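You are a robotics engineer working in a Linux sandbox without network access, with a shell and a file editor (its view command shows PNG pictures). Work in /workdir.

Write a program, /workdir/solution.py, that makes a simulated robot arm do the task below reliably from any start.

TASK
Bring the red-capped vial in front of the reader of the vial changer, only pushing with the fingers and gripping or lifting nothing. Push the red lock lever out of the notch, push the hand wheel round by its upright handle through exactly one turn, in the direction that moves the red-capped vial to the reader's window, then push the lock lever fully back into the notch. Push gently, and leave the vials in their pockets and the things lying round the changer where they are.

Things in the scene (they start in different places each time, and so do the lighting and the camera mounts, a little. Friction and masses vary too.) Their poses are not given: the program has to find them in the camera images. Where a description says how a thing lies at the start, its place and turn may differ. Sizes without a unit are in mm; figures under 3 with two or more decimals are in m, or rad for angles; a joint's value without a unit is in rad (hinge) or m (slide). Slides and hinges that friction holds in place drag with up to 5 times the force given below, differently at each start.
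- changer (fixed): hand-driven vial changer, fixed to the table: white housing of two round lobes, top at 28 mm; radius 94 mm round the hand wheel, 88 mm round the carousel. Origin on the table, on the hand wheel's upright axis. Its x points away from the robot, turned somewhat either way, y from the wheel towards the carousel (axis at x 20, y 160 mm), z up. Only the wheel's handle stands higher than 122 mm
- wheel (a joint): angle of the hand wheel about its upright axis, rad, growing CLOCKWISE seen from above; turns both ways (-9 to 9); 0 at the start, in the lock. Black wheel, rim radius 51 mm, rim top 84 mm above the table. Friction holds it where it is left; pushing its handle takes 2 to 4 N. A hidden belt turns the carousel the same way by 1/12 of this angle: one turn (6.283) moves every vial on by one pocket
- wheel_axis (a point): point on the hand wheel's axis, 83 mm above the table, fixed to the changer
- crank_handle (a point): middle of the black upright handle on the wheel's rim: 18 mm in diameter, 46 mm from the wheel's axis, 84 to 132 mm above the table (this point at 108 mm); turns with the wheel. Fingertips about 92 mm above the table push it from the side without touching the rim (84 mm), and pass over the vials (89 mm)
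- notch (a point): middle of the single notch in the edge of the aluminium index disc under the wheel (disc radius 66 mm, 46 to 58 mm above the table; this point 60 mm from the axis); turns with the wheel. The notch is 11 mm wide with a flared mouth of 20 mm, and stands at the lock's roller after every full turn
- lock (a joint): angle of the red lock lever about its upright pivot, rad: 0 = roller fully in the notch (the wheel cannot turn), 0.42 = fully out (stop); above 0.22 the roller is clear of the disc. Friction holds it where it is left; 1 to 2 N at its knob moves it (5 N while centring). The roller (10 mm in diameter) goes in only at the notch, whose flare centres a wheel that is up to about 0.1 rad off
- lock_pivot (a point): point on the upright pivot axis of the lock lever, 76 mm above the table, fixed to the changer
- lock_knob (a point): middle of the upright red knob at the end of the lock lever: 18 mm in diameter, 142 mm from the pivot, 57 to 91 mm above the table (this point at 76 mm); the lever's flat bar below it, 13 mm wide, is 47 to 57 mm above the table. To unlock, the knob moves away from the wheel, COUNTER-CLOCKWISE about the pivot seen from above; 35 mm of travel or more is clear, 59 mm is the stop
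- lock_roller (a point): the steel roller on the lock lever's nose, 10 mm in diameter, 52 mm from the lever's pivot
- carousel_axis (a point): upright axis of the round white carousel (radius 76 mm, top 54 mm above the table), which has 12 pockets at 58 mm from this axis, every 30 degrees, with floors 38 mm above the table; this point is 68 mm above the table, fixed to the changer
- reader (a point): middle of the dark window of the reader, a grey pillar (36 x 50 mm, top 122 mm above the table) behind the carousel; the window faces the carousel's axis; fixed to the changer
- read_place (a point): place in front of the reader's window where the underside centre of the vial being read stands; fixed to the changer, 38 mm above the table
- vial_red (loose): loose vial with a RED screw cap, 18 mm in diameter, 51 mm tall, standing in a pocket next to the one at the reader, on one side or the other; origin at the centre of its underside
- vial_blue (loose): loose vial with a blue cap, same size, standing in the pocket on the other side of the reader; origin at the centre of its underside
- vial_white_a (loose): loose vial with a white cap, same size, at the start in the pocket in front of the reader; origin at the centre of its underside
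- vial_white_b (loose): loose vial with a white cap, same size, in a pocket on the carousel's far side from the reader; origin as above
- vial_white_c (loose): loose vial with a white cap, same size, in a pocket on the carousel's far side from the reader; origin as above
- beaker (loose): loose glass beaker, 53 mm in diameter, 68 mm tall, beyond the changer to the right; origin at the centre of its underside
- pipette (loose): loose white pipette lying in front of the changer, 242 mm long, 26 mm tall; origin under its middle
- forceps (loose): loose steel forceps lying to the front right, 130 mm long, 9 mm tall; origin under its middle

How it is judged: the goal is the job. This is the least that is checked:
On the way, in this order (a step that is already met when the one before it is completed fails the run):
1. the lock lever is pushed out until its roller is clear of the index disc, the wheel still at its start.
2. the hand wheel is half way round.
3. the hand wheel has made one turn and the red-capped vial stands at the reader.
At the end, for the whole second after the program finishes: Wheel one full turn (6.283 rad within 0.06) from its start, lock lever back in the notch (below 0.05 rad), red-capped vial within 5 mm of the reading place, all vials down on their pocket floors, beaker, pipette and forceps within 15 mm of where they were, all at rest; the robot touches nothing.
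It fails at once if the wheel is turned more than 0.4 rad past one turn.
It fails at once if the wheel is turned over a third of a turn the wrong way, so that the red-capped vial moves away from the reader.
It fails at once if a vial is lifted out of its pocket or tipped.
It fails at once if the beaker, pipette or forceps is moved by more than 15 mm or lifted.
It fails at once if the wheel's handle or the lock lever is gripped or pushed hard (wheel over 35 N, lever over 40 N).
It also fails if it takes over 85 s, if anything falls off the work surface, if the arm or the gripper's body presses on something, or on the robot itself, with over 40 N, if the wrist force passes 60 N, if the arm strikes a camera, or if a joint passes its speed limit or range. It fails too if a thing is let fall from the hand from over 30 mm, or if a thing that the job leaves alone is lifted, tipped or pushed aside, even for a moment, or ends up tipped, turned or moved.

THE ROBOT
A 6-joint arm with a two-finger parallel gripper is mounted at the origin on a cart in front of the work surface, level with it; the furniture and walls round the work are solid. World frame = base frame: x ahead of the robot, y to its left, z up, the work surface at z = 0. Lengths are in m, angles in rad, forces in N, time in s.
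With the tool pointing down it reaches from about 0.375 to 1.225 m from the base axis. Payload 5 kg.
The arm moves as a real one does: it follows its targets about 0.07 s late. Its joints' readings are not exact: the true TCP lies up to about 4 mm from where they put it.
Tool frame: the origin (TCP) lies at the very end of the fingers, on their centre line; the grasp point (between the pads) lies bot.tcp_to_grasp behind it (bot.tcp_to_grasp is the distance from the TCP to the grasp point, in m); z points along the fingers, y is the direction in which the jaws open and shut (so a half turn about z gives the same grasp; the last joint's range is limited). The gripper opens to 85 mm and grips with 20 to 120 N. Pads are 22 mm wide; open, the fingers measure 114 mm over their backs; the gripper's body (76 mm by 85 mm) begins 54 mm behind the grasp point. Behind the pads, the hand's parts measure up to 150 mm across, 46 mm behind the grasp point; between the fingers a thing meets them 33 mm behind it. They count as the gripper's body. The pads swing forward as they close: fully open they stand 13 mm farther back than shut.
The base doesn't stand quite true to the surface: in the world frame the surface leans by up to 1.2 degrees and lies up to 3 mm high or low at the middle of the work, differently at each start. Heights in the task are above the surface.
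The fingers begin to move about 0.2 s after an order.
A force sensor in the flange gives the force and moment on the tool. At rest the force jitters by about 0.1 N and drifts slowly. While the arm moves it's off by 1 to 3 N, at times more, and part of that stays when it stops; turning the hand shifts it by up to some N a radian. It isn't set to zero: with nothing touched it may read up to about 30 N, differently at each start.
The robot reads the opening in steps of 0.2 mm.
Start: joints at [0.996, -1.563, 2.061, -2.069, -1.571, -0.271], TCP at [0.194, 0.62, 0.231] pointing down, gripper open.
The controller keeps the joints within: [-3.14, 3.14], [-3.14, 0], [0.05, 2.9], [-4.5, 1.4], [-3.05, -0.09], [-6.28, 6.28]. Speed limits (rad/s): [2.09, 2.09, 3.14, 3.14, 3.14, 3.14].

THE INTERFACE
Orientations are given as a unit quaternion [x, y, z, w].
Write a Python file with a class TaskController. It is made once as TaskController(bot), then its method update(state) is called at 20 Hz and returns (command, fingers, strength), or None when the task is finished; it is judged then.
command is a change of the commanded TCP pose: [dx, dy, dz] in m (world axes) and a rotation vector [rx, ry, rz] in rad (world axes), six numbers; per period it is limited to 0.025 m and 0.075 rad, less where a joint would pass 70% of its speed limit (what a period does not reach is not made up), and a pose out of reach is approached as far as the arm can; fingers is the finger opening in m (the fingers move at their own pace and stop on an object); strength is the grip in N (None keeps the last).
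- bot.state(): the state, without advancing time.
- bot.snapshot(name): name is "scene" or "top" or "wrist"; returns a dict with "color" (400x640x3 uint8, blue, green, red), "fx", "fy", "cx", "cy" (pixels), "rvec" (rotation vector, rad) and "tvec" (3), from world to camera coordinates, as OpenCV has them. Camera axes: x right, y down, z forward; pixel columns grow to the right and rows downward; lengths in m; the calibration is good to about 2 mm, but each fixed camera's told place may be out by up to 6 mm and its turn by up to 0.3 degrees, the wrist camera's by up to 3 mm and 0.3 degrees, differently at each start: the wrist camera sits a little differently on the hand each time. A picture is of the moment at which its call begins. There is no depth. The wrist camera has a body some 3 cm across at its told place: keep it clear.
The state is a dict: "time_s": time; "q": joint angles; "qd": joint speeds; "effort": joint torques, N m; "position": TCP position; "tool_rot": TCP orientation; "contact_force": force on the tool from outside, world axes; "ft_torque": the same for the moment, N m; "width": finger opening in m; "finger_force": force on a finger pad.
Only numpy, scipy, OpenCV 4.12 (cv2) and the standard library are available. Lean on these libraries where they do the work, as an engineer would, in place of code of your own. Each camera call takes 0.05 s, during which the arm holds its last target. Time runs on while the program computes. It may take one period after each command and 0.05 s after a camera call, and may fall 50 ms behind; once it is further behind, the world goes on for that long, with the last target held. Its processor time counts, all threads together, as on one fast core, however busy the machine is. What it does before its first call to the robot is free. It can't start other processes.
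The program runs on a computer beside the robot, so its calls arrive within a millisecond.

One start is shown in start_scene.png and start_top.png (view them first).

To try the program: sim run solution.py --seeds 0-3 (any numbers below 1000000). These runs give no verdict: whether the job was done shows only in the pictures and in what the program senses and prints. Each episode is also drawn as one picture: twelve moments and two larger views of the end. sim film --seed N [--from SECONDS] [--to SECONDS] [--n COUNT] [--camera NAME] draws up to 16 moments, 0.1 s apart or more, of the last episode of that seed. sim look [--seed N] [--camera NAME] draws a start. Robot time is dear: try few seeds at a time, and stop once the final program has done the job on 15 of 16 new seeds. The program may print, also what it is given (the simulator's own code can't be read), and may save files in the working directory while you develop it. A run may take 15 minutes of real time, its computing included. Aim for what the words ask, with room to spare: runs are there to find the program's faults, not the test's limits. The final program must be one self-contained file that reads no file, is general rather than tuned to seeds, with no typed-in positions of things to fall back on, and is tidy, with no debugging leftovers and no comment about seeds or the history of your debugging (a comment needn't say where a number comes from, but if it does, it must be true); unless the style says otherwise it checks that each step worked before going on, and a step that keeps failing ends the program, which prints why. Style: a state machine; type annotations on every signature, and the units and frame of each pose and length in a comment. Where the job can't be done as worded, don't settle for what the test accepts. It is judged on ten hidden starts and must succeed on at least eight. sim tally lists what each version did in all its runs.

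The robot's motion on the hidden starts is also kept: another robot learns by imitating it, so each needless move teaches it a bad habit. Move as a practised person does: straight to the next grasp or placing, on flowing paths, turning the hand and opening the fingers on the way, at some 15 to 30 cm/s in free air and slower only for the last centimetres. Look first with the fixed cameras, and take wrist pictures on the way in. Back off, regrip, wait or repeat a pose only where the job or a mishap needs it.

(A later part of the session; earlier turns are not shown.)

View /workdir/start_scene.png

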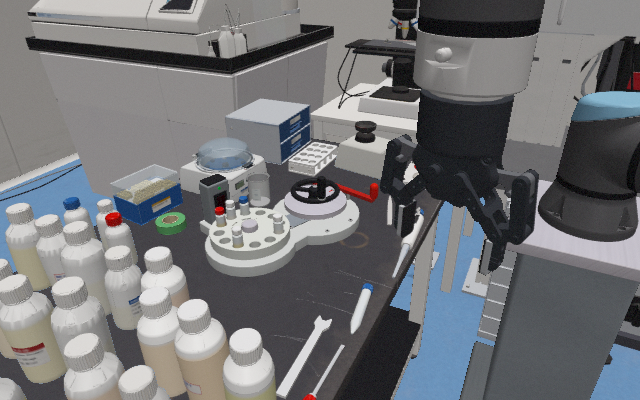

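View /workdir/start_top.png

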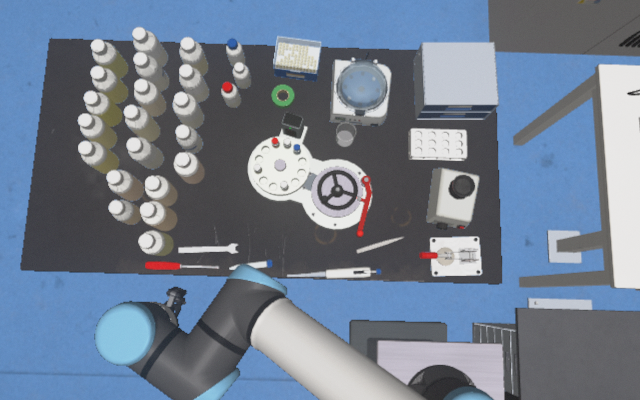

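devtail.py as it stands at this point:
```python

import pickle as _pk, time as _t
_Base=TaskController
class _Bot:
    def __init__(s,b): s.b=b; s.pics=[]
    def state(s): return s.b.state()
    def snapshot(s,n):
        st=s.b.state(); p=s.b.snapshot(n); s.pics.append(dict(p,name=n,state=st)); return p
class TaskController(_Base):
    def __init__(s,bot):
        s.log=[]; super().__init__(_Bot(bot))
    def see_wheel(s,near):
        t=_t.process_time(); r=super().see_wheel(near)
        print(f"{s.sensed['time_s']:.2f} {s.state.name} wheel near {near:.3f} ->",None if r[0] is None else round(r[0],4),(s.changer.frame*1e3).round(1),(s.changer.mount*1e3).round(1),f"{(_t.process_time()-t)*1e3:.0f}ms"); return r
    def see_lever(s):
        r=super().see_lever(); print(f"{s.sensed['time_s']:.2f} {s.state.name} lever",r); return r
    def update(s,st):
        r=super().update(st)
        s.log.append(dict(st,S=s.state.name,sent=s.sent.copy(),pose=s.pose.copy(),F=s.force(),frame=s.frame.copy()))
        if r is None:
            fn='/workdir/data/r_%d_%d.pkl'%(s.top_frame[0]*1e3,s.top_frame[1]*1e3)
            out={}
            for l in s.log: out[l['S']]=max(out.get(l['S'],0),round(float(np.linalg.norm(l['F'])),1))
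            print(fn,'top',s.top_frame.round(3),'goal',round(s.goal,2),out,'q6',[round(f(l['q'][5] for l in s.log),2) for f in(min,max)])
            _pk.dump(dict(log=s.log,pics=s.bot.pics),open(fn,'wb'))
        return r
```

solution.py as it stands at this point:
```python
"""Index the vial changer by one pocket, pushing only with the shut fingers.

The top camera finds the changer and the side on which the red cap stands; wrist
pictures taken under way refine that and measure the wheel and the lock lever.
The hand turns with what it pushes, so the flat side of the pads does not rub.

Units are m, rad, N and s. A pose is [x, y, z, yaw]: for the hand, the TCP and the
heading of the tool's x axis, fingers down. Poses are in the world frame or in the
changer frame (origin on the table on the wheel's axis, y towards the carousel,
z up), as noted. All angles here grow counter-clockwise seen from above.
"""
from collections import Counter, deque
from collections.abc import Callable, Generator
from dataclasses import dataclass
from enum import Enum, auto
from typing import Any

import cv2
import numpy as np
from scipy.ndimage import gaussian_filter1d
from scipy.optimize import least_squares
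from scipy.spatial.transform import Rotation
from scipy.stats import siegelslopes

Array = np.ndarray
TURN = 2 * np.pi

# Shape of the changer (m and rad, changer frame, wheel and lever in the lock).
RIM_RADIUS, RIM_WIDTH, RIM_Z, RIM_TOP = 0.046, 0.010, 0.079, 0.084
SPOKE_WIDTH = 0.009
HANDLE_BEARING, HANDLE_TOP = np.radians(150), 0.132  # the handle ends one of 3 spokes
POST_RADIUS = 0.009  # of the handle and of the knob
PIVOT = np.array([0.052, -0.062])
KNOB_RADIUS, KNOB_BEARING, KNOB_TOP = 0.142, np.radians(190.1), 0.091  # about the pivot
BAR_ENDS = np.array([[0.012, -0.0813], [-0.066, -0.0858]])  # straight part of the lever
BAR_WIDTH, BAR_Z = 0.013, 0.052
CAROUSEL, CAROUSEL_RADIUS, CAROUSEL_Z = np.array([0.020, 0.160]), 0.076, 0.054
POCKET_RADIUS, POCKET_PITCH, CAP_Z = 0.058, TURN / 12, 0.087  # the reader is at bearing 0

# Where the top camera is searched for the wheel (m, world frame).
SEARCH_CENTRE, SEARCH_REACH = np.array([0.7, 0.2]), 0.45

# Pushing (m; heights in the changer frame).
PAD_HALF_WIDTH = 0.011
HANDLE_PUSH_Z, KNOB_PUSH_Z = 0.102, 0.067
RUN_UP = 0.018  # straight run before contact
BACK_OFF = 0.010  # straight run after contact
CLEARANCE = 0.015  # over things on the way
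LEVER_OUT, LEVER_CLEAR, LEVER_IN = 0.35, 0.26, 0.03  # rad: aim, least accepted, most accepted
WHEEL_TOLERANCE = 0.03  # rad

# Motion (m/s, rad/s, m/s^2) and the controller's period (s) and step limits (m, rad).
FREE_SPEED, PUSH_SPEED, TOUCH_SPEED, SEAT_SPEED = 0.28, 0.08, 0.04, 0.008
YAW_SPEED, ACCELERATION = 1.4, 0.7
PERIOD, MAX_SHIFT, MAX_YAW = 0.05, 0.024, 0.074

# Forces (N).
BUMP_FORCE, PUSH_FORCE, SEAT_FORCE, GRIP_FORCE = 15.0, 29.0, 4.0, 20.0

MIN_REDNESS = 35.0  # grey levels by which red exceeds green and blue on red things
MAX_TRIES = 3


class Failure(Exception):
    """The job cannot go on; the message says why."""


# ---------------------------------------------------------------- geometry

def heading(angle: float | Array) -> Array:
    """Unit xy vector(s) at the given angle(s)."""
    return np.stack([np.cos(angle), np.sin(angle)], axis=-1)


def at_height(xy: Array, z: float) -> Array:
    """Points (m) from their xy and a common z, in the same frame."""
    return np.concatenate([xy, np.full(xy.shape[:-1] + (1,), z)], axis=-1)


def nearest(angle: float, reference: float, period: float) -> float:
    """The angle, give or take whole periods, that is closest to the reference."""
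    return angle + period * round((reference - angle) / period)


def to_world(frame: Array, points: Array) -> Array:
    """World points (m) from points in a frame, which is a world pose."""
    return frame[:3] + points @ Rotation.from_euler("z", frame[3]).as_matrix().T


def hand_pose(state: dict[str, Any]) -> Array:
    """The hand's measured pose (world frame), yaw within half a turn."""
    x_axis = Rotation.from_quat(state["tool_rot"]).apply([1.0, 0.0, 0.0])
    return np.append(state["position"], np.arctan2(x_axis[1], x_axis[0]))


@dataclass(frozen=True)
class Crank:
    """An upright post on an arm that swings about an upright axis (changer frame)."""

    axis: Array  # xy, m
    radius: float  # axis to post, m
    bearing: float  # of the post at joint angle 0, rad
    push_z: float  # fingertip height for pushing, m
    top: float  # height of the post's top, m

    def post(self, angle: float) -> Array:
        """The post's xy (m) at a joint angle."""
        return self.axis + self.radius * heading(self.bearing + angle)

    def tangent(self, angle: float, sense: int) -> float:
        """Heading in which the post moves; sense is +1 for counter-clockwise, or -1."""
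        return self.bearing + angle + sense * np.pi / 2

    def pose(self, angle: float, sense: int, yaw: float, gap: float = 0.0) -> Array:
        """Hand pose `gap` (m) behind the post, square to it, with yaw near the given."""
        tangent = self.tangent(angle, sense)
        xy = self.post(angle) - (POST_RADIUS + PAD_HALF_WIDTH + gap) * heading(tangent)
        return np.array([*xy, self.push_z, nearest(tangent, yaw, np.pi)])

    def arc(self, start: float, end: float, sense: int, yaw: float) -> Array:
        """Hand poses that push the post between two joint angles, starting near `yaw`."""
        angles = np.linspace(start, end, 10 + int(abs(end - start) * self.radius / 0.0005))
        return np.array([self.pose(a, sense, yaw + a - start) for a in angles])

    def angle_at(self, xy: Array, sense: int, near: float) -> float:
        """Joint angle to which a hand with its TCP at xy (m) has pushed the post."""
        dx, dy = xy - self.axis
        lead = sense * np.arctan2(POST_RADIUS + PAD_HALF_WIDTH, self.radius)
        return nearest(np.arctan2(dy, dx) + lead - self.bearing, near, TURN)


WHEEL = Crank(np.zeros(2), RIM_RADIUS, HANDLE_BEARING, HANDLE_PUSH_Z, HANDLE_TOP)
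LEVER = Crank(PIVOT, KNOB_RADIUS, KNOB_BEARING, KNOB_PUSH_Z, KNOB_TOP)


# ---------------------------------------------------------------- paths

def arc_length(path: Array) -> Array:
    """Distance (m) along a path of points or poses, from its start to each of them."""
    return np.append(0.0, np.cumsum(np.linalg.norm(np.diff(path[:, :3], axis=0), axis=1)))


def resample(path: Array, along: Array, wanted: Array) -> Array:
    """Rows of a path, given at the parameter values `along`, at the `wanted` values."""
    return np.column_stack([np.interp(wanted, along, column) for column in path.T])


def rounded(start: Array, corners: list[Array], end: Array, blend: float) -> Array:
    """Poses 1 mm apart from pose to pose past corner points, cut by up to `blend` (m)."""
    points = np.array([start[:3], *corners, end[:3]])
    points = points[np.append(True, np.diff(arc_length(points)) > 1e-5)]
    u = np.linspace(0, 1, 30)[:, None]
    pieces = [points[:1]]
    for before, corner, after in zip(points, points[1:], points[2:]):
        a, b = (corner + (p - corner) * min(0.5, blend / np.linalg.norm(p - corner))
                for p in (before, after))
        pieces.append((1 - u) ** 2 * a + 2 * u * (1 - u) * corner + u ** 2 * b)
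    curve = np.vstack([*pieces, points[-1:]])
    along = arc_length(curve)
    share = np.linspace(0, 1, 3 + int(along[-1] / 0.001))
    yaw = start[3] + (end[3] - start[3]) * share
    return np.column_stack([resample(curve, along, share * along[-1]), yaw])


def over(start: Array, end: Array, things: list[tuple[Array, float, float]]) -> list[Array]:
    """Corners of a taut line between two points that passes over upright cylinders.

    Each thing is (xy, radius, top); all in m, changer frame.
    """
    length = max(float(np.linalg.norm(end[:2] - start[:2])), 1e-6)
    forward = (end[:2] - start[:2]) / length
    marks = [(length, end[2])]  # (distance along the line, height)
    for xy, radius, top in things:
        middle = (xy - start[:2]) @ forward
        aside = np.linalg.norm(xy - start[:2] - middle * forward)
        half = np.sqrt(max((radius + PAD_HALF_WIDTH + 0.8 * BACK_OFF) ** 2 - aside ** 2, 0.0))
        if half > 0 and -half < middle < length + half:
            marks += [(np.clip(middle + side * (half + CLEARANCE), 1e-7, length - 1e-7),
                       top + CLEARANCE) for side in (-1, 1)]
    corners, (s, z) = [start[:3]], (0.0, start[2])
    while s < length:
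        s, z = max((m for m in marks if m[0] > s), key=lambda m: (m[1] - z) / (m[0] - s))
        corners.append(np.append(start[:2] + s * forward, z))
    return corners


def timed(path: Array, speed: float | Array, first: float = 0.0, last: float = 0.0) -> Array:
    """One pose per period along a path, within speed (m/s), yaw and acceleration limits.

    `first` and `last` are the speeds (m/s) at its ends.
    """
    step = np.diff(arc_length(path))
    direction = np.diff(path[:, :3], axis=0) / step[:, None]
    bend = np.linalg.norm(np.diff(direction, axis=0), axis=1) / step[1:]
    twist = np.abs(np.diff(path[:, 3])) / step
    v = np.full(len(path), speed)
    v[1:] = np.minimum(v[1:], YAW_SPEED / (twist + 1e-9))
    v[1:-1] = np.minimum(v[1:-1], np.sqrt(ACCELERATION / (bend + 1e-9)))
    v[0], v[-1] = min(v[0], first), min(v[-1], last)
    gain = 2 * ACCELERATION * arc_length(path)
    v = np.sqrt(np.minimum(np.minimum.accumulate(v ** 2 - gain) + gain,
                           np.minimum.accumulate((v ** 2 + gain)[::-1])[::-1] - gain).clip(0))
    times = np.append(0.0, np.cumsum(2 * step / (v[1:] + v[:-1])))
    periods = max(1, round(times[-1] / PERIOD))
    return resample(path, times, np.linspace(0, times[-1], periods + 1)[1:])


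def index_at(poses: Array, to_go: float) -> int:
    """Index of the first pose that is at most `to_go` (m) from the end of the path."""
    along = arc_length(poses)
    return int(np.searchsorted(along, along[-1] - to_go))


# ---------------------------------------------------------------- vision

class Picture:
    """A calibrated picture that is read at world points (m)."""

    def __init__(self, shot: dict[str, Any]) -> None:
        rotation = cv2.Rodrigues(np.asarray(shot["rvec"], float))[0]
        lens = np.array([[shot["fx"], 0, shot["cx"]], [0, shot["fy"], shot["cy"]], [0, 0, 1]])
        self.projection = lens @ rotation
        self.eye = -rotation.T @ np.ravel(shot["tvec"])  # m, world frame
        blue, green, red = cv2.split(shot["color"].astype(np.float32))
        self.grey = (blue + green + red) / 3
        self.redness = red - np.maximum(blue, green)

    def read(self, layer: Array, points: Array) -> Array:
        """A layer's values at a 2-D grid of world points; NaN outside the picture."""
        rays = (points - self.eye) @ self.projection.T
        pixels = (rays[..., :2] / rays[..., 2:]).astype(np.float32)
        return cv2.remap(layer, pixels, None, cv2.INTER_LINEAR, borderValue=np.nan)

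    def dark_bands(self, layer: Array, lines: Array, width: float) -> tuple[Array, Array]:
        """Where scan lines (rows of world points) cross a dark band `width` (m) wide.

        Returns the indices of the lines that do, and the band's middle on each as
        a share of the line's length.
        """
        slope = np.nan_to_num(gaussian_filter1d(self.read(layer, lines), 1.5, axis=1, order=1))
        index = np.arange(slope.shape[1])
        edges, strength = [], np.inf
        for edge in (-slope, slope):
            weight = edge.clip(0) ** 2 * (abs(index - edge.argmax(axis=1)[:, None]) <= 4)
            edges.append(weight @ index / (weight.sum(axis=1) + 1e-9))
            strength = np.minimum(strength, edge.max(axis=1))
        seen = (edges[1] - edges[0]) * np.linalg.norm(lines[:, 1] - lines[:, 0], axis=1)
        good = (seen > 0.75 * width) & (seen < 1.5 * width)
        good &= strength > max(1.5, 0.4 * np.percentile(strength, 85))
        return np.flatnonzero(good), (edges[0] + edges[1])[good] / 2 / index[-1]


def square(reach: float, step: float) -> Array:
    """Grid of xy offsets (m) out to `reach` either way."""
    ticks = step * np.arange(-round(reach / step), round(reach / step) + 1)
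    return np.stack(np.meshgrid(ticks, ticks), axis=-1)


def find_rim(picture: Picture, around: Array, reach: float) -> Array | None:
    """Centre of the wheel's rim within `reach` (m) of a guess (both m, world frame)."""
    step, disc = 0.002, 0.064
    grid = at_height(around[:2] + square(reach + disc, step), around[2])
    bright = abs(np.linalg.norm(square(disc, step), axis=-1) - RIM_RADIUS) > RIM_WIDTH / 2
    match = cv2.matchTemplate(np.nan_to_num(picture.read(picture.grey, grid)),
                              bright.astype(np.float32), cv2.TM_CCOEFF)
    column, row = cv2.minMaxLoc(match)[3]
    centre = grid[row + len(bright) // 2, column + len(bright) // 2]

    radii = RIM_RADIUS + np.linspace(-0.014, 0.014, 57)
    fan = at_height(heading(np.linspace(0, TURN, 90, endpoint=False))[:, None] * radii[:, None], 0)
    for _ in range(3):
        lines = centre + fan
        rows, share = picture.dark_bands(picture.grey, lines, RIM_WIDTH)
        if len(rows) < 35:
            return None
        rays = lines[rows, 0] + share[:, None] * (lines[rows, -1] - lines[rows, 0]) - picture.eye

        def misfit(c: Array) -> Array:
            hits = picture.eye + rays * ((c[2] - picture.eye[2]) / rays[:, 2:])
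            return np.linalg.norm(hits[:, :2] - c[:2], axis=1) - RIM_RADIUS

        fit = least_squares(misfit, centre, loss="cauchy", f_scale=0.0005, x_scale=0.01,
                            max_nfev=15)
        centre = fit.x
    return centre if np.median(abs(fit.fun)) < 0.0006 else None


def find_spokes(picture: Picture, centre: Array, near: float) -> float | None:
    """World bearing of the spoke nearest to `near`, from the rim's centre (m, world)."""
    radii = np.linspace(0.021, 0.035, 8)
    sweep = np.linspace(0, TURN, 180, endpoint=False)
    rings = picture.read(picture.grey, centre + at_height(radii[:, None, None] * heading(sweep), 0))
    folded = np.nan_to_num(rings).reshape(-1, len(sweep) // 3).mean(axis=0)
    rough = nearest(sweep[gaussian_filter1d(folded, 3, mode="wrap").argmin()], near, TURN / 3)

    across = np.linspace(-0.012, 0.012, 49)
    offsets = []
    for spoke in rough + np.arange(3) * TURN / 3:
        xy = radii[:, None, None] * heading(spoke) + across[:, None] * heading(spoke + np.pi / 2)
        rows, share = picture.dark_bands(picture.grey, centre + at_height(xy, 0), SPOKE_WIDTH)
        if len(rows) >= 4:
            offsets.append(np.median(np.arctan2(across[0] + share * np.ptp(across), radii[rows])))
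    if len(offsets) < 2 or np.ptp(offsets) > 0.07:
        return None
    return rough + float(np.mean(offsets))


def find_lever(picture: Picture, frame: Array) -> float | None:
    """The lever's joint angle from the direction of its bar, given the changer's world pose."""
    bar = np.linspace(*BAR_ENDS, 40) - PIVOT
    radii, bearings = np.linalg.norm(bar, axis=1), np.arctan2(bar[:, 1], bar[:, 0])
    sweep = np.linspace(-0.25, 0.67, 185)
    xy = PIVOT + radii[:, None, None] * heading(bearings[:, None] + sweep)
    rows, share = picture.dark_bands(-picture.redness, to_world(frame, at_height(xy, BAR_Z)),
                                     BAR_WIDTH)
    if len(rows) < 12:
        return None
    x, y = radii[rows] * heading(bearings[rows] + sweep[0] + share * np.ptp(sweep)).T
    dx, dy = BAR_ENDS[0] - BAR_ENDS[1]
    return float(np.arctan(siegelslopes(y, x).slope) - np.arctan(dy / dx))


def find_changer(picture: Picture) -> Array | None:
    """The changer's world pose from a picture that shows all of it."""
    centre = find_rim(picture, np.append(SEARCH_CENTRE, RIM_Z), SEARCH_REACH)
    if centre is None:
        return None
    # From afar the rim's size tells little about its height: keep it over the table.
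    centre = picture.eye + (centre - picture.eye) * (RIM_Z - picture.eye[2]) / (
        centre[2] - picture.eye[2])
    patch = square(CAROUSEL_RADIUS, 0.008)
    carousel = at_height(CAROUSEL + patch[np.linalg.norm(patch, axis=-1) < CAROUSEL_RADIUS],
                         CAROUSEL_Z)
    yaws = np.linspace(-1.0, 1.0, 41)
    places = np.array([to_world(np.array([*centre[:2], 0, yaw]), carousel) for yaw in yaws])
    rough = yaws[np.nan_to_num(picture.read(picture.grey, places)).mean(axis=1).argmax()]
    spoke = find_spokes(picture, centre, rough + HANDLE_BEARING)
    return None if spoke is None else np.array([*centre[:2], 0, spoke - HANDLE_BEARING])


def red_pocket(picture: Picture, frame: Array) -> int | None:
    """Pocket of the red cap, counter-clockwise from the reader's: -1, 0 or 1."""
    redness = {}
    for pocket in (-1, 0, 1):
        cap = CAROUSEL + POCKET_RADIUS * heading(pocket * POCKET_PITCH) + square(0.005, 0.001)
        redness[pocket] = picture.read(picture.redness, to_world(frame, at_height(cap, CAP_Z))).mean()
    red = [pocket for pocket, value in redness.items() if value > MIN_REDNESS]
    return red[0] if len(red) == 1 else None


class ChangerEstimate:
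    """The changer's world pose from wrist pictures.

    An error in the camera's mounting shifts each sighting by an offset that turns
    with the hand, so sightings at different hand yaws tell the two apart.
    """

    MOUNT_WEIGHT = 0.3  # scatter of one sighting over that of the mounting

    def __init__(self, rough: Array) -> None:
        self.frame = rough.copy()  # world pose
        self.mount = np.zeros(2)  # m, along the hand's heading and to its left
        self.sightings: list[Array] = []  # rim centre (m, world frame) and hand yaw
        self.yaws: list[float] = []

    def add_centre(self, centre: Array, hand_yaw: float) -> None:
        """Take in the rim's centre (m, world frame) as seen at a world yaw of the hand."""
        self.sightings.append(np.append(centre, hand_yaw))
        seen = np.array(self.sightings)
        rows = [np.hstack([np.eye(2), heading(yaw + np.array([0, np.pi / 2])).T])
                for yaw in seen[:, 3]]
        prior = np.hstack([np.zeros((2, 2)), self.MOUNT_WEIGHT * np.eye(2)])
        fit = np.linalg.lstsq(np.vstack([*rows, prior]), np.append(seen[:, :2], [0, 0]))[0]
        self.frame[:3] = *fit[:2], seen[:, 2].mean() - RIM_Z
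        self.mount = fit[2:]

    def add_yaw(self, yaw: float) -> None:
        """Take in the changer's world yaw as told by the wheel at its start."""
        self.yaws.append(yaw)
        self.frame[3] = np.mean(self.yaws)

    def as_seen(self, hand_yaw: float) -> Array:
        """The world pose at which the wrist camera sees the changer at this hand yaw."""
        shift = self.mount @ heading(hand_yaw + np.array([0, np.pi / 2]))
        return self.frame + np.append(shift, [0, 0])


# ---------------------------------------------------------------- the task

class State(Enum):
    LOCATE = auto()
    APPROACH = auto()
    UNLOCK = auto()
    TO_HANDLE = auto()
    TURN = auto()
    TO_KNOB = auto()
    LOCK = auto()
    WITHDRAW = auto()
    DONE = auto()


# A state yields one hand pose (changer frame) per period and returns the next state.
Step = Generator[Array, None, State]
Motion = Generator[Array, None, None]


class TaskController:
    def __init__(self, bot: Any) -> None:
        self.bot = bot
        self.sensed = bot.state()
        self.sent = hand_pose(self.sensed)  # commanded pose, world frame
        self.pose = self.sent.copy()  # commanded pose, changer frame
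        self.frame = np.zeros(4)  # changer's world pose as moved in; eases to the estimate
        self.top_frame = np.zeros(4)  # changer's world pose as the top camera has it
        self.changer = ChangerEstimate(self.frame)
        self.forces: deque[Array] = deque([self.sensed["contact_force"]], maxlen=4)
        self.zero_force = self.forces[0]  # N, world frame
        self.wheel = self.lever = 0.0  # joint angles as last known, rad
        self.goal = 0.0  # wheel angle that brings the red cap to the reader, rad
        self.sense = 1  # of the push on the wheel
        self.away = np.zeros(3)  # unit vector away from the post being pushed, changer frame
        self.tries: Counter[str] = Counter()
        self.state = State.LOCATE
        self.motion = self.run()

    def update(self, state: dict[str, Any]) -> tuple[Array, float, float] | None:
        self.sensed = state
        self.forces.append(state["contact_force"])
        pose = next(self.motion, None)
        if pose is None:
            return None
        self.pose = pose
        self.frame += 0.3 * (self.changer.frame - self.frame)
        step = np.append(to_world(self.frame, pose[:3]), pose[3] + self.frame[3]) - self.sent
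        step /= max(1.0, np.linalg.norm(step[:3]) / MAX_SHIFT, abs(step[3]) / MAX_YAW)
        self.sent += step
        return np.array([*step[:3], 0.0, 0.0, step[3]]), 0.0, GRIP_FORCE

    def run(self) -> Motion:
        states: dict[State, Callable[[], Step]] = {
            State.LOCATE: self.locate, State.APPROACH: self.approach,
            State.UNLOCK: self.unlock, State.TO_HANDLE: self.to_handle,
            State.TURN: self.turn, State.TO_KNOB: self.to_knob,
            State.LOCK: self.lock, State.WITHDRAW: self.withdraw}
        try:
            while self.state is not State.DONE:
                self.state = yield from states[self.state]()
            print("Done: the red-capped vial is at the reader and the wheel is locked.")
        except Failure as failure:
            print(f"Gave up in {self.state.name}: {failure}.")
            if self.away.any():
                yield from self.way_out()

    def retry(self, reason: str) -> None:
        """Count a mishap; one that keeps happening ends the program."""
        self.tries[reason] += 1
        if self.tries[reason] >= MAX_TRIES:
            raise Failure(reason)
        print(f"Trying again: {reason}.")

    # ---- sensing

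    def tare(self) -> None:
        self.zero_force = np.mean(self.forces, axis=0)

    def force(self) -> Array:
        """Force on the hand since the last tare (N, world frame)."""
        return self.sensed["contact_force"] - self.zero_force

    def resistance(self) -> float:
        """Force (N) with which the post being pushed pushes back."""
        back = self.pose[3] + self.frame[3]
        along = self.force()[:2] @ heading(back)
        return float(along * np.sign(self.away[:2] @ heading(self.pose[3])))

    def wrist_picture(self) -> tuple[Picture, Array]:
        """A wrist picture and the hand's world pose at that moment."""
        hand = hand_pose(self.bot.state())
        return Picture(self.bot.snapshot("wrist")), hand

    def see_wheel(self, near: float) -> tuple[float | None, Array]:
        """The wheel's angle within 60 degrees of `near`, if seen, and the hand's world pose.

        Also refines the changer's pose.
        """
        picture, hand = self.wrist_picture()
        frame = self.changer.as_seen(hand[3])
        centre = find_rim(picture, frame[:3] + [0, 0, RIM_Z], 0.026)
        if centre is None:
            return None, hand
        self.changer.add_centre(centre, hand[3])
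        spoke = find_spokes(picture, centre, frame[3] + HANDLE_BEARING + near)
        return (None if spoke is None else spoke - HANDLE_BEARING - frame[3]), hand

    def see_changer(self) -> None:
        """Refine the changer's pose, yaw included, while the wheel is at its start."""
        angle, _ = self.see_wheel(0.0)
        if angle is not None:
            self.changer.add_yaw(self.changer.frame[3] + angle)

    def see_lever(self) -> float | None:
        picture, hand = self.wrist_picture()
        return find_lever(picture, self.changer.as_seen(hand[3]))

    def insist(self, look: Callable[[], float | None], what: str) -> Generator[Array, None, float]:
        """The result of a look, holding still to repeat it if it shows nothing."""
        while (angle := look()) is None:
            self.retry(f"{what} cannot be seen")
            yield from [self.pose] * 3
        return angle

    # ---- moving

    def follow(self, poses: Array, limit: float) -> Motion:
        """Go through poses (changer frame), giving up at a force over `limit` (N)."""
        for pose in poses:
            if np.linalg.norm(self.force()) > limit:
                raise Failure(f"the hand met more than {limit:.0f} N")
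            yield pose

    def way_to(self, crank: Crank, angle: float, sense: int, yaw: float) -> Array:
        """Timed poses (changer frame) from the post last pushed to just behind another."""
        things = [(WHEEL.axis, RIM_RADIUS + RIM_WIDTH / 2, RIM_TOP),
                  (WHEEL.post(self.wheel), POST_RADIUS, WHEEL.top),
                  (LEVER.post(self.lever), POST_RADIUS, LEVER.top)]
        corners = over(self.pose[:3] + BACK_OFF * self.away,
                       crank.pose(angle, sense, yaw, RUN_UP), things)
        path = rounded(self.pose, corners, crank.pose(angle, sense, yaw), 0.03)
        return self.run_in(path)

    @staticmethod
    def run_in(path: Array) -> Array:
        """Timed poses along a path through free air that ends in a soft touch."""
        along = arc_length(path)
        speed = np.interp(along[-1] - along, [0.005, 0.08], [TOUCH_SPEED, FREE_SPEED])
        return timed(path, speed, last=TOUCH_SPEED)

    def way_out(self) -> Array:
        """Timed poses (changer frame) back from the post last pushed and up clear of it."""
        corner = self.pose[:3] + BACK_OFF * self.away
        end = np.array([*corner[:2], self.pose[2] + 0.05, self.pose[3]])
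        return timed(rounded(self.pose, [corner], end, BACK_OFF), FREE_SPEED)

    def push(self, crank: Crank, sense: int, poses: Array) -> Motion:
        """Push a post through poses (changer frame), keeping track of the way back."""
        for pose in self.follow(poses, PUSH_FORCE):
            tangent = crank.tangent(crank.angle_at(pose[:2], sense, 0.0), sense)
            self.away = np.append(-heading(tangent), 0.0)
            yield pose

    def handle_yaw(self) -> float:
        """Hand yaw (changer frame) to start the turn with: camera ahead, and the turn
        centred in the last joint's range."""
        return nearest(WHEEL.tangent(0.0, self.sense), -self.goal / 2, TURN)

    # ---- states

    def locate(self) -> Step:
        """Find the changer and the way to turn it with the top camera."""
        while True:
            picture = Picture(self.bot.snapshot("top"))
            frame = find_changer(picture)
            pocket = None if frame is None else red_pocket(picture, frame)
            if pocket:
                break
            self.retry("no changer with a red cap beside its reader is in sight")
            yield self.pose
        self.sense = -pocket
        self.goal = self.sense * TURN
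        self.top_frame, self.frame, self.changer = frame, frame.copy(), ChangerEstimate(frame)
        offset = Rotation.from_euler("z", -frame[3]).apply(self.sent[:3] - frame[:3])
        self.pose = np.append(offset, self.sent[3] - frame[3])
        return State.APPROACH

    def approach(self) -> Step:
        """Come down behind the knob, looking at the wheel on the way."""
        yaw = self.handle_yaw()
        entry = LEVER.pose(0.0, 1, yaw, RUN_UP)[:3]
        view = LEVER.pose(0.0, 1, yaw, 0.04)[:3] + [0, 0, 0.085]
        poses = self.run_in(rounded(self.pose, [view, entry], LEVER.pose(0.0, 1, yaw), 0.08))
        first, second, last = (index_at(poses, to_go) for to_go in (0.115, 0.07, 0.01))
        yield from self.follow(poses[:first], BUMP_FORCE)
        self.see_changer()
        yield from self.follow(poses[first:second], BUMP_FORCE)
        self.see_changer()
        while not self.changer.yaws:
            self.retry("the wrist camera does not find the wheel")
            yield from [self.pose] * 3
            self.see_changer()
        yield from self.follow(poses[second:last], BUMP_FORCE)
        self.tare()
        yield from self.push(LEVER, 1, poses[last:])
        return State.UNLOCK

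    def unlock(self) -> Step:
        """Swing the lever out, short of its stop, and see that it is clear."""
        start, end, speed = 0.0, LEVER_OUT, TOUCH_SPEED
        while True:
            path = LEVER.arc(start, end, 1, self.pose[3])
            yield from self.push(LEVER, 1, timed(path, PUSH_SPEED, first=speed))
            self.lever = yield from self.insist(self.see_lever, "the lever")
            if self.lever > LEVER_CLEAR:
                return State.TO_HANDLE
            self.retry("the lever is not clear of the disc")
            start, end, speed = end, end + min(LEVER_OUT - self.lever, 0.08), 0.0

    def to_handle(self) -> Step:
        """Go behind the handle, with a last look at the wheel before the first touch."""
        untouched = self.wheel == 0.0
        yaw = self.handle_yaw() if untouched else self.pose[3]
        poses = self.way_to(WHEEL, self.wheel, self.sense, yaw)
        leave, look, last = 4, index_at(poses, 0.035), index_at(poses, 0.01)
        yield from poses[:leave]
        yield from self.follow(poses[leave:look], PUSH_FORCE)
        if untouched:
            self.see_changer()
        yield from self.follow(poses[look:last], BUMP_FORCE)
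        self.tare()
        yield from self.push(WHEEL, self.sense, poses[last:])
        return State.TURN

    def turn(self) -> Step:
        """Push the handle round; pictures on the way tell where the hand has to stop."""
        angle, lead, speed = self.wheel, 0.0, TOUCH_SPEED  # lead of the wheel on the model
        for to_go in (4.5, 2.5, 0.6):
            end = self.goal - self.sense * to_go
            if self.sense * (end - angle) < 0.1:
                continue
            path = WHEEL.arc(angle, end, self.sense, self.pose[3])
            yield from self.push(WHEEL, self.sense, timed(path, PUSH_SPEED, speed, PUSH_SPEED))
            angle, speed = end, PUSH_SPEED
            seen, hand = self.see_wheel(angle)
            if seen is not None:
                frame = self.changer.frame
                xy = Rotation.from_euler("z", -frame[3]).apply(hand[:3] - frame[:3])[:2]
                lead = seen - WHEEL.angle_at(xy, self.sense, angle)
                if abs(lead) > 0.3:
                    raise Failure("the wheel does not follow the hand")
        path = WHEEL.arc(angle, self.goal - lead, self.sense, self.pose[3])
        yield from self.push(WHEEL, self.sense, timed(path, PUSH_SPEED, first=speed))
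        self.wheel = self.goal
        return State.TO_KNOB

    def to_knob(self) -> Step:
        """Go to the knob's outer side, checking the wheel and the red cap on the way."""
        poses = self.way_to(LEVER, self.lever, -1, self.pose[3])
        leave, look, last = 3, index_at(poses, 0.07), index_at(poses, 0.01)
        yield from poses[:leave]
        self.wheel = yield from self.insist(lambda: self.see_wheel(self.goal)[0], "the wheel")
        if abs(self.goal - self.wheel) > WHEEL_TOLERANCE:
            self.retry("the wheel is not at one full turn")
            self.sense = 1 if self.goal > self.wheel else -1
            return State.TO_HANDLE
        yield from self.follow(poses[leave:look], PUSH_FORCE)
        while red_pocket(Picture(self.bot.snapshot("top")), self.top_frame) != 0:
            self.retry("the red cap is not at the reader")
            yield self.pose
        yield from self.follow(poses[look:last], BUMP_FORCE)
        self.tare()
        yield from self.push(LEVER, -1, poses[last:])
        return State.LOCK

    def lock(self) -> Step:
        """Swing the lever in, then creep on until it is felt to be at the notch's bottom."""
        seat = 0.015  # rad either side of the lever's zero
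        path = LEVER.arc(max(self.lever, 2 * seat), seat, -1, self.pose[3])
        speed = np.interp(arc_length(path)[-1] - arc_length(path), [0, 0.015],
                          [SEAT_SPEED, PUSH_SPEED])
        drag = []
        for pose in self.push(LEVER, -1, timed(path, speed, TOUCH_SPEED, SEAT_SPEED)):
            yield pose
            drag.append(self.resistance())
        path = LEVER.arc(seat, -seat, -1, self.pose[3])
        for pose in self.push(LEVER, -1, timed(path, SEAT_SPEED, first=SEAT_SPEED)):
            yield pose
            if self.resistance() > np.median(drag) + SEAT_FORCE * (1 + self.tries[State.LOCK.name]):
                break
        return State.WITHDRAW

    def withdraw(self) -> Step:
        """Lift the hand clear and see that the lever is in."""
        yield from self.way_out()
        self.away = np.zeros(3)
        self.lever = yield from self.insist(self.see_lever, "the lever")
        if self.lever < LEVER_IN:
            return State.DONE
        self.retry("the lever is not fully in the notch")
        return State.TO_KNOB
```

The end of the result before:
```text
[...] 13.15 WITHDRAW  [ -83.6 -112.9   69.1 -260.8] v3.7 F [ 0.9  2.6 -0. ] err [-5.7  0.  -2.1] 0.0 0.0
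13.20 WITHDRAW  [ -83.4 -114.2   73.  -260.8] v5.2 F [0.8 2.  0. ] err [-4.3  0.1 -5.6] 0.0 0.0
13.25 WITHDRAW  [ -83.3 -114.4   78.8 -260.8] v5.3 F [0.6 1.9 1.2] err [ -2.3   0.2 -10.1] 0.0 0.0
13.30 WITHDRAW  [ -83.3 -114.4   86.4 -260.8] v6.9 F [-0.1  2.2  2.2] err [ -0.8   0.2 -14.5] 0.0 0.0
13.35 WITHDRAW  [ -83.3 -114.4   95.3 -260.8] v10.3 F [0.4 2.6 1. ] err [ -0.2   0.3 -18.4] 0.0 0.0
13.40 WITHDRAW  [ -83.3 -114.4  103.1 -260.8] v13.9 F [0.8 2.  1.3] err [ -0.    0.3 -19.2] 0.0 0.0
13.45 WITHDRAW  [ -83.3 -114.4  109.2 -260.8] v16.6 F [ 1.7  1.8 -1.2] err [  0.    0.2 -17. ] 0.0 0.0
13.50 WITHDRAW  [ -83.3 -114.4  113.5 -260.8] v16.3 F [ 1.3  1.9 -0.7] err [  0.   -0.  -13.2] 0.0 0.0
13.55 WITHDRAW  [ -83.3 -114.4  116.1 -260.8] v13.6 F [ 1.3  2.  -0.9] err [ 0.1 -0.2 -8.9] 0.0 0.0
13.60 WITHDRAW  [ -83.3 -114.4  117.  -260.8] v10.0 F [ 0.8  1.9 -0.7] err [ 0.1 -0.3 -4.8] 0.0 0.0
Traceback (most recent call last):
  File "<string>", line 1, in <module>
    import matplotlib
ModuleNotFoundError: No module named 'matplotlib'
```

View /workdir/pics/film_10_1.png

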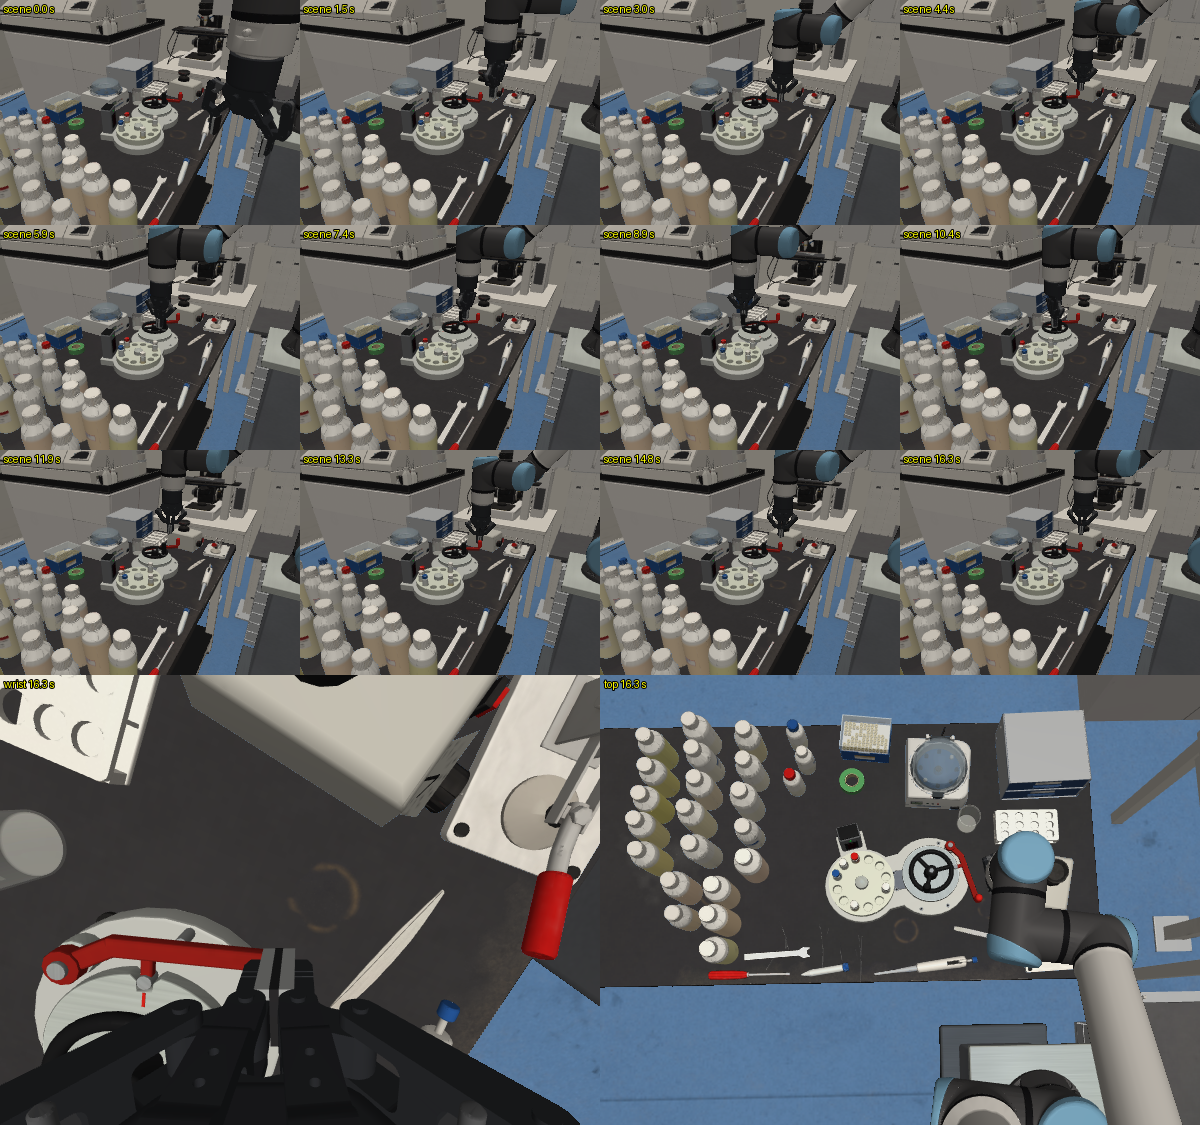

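```bash
cd /workdir; python - <<'E'
s=open('solution.py').read()
def rep(a,b,n=1):
    global s
    assert s.count(a)==n,(a,s.count(a)); s=s.replace(a,b)
# force sensing
rep('''BUMP_FORCE, PUSH_FORCE, SEAT_FORCE, GRIP_FORCE = 15.0, 29.0, 4.0, 20.0
''','''BUMP_FORCE, PUSH_FORCE, SEAT_FORCE, GRIP_FORCE = 15.0, 30.0, 4.0, 20.0
FORCE_MEMORY = 10  # periods; the wrist sensor's zero wanders as the hand turns
''')
rep('''maxlen=4)
        self.zero_force = self.forces[0]  # N, world frame
''','''FORCE_MEMORY)  # world
''')
a=s.index('    def tare(');b=s.index('    def wrist_picture')
s=s[:a]+'''    def jolt(self) -> float:
        """By how much (N) the force at the wrist has changed of late."""
        return float(np.linalg.norm(self.forces[-1] - self.forces[0]))

    def pad_load(self) -> float:
        """Force (N) on the two pads, which share a push."""
        return 2 * self.sensed["finger_force"]

'''+s[b:]
rep("if np.linalg.norm(self.force()) > limit:","if max(self.jolt(), self.pad_load()) > limit:")
rep("        self.tare()\n","",3)
rep('''        path = rounded(self.pose, corners, crank''','''        corners[0][2] = np.clip(corners[1][2], self.pose[2], self.pose[2] + 2 * BACK_OFF)
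        path = rounded(self.pose, corners, crank''')
rep("corners, (s, z) = [start[:3]],","corners, (s, z) = [start[:3].copy()],")
rep('''        corner = self.pose[:3] + BACK_OFF * self.away
        end = np.array([*corner[:2], self.pose[2] + 0.05, self.pose[3]])
        return timed(rounded(self.pose, [corner], end, BACK_OFF), FREE_SPEED)
''','''        corner = self.pose[:3] + BACK_OFF * (self.away + [0, 0, 1])
        end = np.array([*corner[:2], self.pose[2] + 0.05, self.pose[3]])
        return timed(rounded(self.pose, [corner], end, BACK_OFF), FREE_SPEED)
''')
rep('''        along = arc_length(path)
        speed = np.interp(along[-1] - along, [0.005, 0.08], [TOUCH_SPEED, FREE_SPEED])
''','''        speed = np.interp(remaining(path), [0.005, 0.07], [TOUCH_SPEED, FREE_SPEED])
''')
rep('''    along = arc_length(poses)
    return int(np.searchsorted(along, along[-1] - to_go))
''','''    return int(np.argmax(remaining(poses) <= to_go))
''')
rep('''def resample(''','''def remaining(path: Array) -> Array:
    """Distance (m) along a path of points or poses, from each of them to its end."""
    return arc_length(path[::-1])[::-1]


def resample(''')
rep('''    def way_out(''','''    @staticmethod
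    def run_out(path: Array, first: float) -> Array:
        """Timed poses along a push that starts at `first` (m/s) and ends at a creep."""
        speed = np.interp(remaining(path), [0.0, 0.008], [CREEP_SPEED, PUSH_SPEED])
        return timed(path, speed, first, CREEP_SPEED)

    def way_out(''')
rep("SEAT_SPEED = 0.28, 0.08, 0.04, 0.008","CREEP_SPEED = 0.28, 0.08, 0.04, 0.010")
rep('''self.goal - lead, self.sense, self.pose[3])
        yield from self.push(WHEEL, self.sense, timed(path, PUSH_SPEED, first=speed))
''','''self.goal - lead, self.sense, self.pose[3])
        yield from self.push(WHEEL, self.sense, self.run_out(path, speed))
        yield from [self.pose] * 2  # the arm lags its targets
''')
a=s.index('        seat = 0.015');b=s.index('        return State.WITHDRAW')
s=s[:a]+'''        path = LEVER.arc(max(self.lever, LEVER_IN), 0.0, -1, self.pose[3])
        loads = []
        for pose in self.push(LEVER, -1, self.run_out(path, TOUCH_SPEED)):
            loads.append(self.pad_load())
            yield pose
        seated = np.median(loads) + SEAT_FORCE * (1 + self.tries[NOT_LOCKED])
        path = LEVER.arc(0.0, -SEAT_SEARCH, -1, self.pose[3])
        for pose in self.push(LEVER, -1, timed(path, CREEP_SPEED, first=CREEP_SPEED)):
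            if self.pad_load() > seated:
                break
            yield pose
'''+s[b:]
rep('self.retry("the lever is not fully in the notch")','self.retry(NOT_LOCKED)')
rep("MAX_TRIES = 3\n",'MAX_TRIES = 3\nNOT_LOCKED = "the lever is not fully in the notch"\n')
rep("WHEEL_TOLERANCE =","SEAT_SEARCH = 0.05  # rad past the lever's expected zero in which its seat is felt for\nWHEEL_TOLERANCE =")
open('solution.py','w').write(s)
d=open('devtail.py').read()
d=d.replace("F=s.force()","F=s.forces[-1]-s.forces[0]").replace("out[l['S']]=max(out.get(l['S'],0),round(float(np.linalg.norm(l['F'])),1))","out[l['S']]=np.maximum(out.get(l['S'],0),[np.linalg.norm(l['F']),2*l['finger_force']]).round(1).tolist()")
d="\nnp.set_printoptions(suppress=True,legacy='1.25')"+d
open('devtail.py','w').write(d)
E
cat solution.py devtail.py > dev.py; sim run dev.py --seeds 2-5
```

```text
seed 2: ran (15.8 s)
  peaks (forces smoothed over 0.04 s; joint_speed as a share of its limit): {'wrist_N': 12.43, 'joint_speed': 0.5}
  printed:
    2.00 APPROACH wheel near 0.000 -> 0.0006 [550.1 228.7  -1.5  -9.1] [0. 0.] 33ms
    2.35 APPROACH wheel near 0.000 -> 0.0006 [551.  229.2  -1.7  -8.4] [-0.5 -0.7] 28ms
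    3.85 UNLOCK lever 0.32166587101409816
    5.30 TO_HANDLE wheel near 0.000 -> -0.0 [552.5 227.6  -1.4  -8.1] [-2.6 -0.8] 21ms
    7.15 TURN wheel near 1.783 -> 1.6934 [551.9 227.6  -1.2  -8.1] [-2.6 -0.3] 29ms
    8.65 TURN wheel near 3.783 -> 3.6995 [551.8 227.5  -1.2  -8.1] [-2.6 -0.1] 25ms
    10.05 TURN wheel near 5.683 -> 5.586 [551.9 227.5  -1.2  -8.1] [-2.8 -0.1] 29ms
    10.90 TO_KNOB wheel near 6.283 -> 6.2801 [552.  227.5  -1.   -8.1] [-2.8 -0.2] 30ms
    14.45 WITHDRAW lever -0.0024639554523822257
    Done: the red-capped vial is at the reader and the wheel is locked.
    /workdir/data/r_558_231.pkl top [ 0.558  0.232  0.    -0.009] goal 6.28 {'APPROACH': [3.3, 0.0], 'UNLOCK': [5.6, 4.3], 'TO_HANDLE': [6.7, 4.2], 'TURN': [5.9, 3.0], 'TO_KNOB': [5.2, 2.0], 'LOCK': [6.8, 4.6], 'WITHDRAW': [13.5, 13.5], 'DONE': [8.3, 0.0]} q6 [-5.39, 2.27]
seed 3: ran (14.75 s)
  peaks (forces smoothed over 0.04 s; joint_speed as a share of its limit): {'wrist_N': 16.45, 'joint_speed': 0.62}
  printed:
    1.85 APPROACH wheel near 0.000 -> 0.0026 [500.1 269.5  -0.4 143.6] [-0. -0.] 26ms
    2.20 APPROACH wheel near 0.000 -> -0.0012 [499.9 269.5  -0.5 146.2] [ 0.1 -0.1] 23ms
    3.70 UNLOCK lever 0.3325195882204254
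    4.65 TO_HANDLE wheel near 0.000 -> 0.0024 [500.1 269.6  -0.5 145.6] [0.  0.2] 26ms
    6.50 TURN wheel near -1.783 -> -1.6873 [500.2 269.5  -0.5 146.4] [0.2 0.2] 20ms
    8.00 TURN wheel near -3.783 -> -3.6738 [500.4 269.6  -0.3 146.4] [0.  0.4] 20ms
    9.40 TURN wheel near -5.683 -> -5.5743 [500.4 269.6  -0.3 146.4] [0.  0.3] 21ms
    10.25 TO_KNOB wheel near -6.283 -> -6.2985 [500.4 269.6  -0.3 146.4] [0.  0.3] 27ms
    13.40 WITHDRAW lever -0.0036458958880887793
    Done: the red-capped vial is at the reader and the wheel is locked.
    /workdir/data/r_501_267.pkl top [0.501 0.268 0.    0.144] goal -6.28 {'APPROACH': [3.1, 0.0], 'UNLOCK': [5.5, 3.3], 'TO_HANDLE': [5.8, 3.1], 'TURN': [7.0, 4.1], 'TO_KNOB': [5.4, 2.5], 'LOCK': [5.0, 5.5], 'WITHDRAW': [18.1, 15.8], 'DONE': [11.5, 0.0]} q6 [-2.31, 5.31]
seed 4: ran (15.7 s)
  peaks (forces smoothed over 0.04 s; joint_speed as a share of its limit): {'wrist_N': 11.67, 'joint_speed': 0.48}
  printed:
    1.85 APPROACH wheel near 0.000 -> None [ 495.6  284.6    0.7 -370.7] [-0.  0.] 25ms
    2.20 APPROACH wheel near 0.000 -> 0.0105 [ 495.4  285.1    0.7 -370.7] [ 0.4 -0.3] 26ms
    3.70 UNLOCK lever 0.3260795775145875
    5.15 TO_HANDLE wheel near 0.000 -> 0.0012 [ 494.4  284.     1.2 -360.2] [0.  1.1] 25ms
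    7.00 TURN wheel near 1.783 -> 1.6857 [ 494.3  283.7    1.2 -359.6] [-0.3  1.1] 26ms
    8.50 TURN wheel near 3.783 -> 3.6814 [ 494.5  283.6    1.6 -359.6] [-0.4  0.8] 26ms
    9.90 TURN wheel near 5.683 -> 5.6065 [ 494.5  283.7    1.7 -359.6] [-0.4  0.8] 26ms
    10.75 TO_KNOB wheel near 6.283 -> 6.2806 [ 494.5  283.7    1.8 -359.6] [-0.4  0.9] 31ms
    14.35 WITHDRAW lever -0.002475164330017418
    Done: the red-capped vial is at the reader and the wheel is locked.
    /workdir/data/r_490_290.pkl top [ 0.491  0.29   0.    -0.371] goal 6.28 {'APPROACH': [5.1, 0.0], 'UNLOCK': [3.2, 1.4], 'TO_HANDLE': [4.6, 1.3], 'TURN': [8.8, 5.9], 'TO_KNOB': [4.8, 1.9], 'LOCK': [2.9, 1.7], 'WITHDRAW': [13.9, 13.7], 'DONE': [5.2, 0.0]} q6 [-4.87, 2.75]
seed 5: ran (14.6 s)
  peaks (forces smoothed over 0.04 s; joint_speed as a share of its limit): {'wrist_N': 15.12, 'joint_speed': 0.59}
  printed:
    1.80 APPROACH wheel near 0.000 -> 0.004 [540.7 270.   -2.4 -96.9] [ 0. -0.] 29ms
    2.20 APPROACH wheel near 0.000 -> -0.0003 [540.4 270.   -2.5 -92.9] [ 0.1 -0.1] 17ms
    3.65 UNLOCK lever 0.3144250762931562
    4.60 TO_HANDLE wheel near 0.000 -> 0.0046 [540.7 270.1  -2.5 -93.1] [0.1 0.3] 22ms
    6.45 TURN wheel near -1.783 -> -1.6635 [539.8 268.6  -2.1 -91.5] [ 1.6 -0.5] 25ms
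    7.95 TURN wheel near -3.783 -> -3.6772 [539.7 268.6  -1.9 -91.5] [ 1.7 -0.6] 22ms
    9.35 TURN wheel near -5.683 -> -5.5942 [539.7 268.6  -2.  -91.5] [ 1.8 -0.6] 25ms
    10.20 TO_KNOB wheel near -6.283 -> -6.2794 [539.7 268.6  -2.  -91.5] [ 1.7 -0.6] 24ms
    13.25 WITHDRAW lever 6.495802358470054e-05
    Done: the red-capped vial is at the reader and the wheel is locked.
    /workdir/data/r_539_271.pkl top [ 0.539  0.272  0.    -0.097] goal -6.28 {'APPROACH': [3.8, 0.0], 'UNLOCK': [5.2, 3.5], 'TO_HANDLE': [6.1, 3.3], 'TURN': [6.8, 4.1], 'TO_KNOB': [5.8, 1.9], 'LOCK': [6.6, 5.9], 'WITHDRAW': [17.8, 16.6], 'DONE': [9.4, 0.0]} q6 [-2.03, 5.52]
seed 2 drawn, picture: /workdir/pics/film_14_2.png
seed 3 drawn, picture: /workdir/pics/film_14_3.png
seed 4 drawn, picture: /workdir/pics/film_14_4.png
seed 5 drawn, picture: /workdir/pics/film_14_5.png
4 run
```

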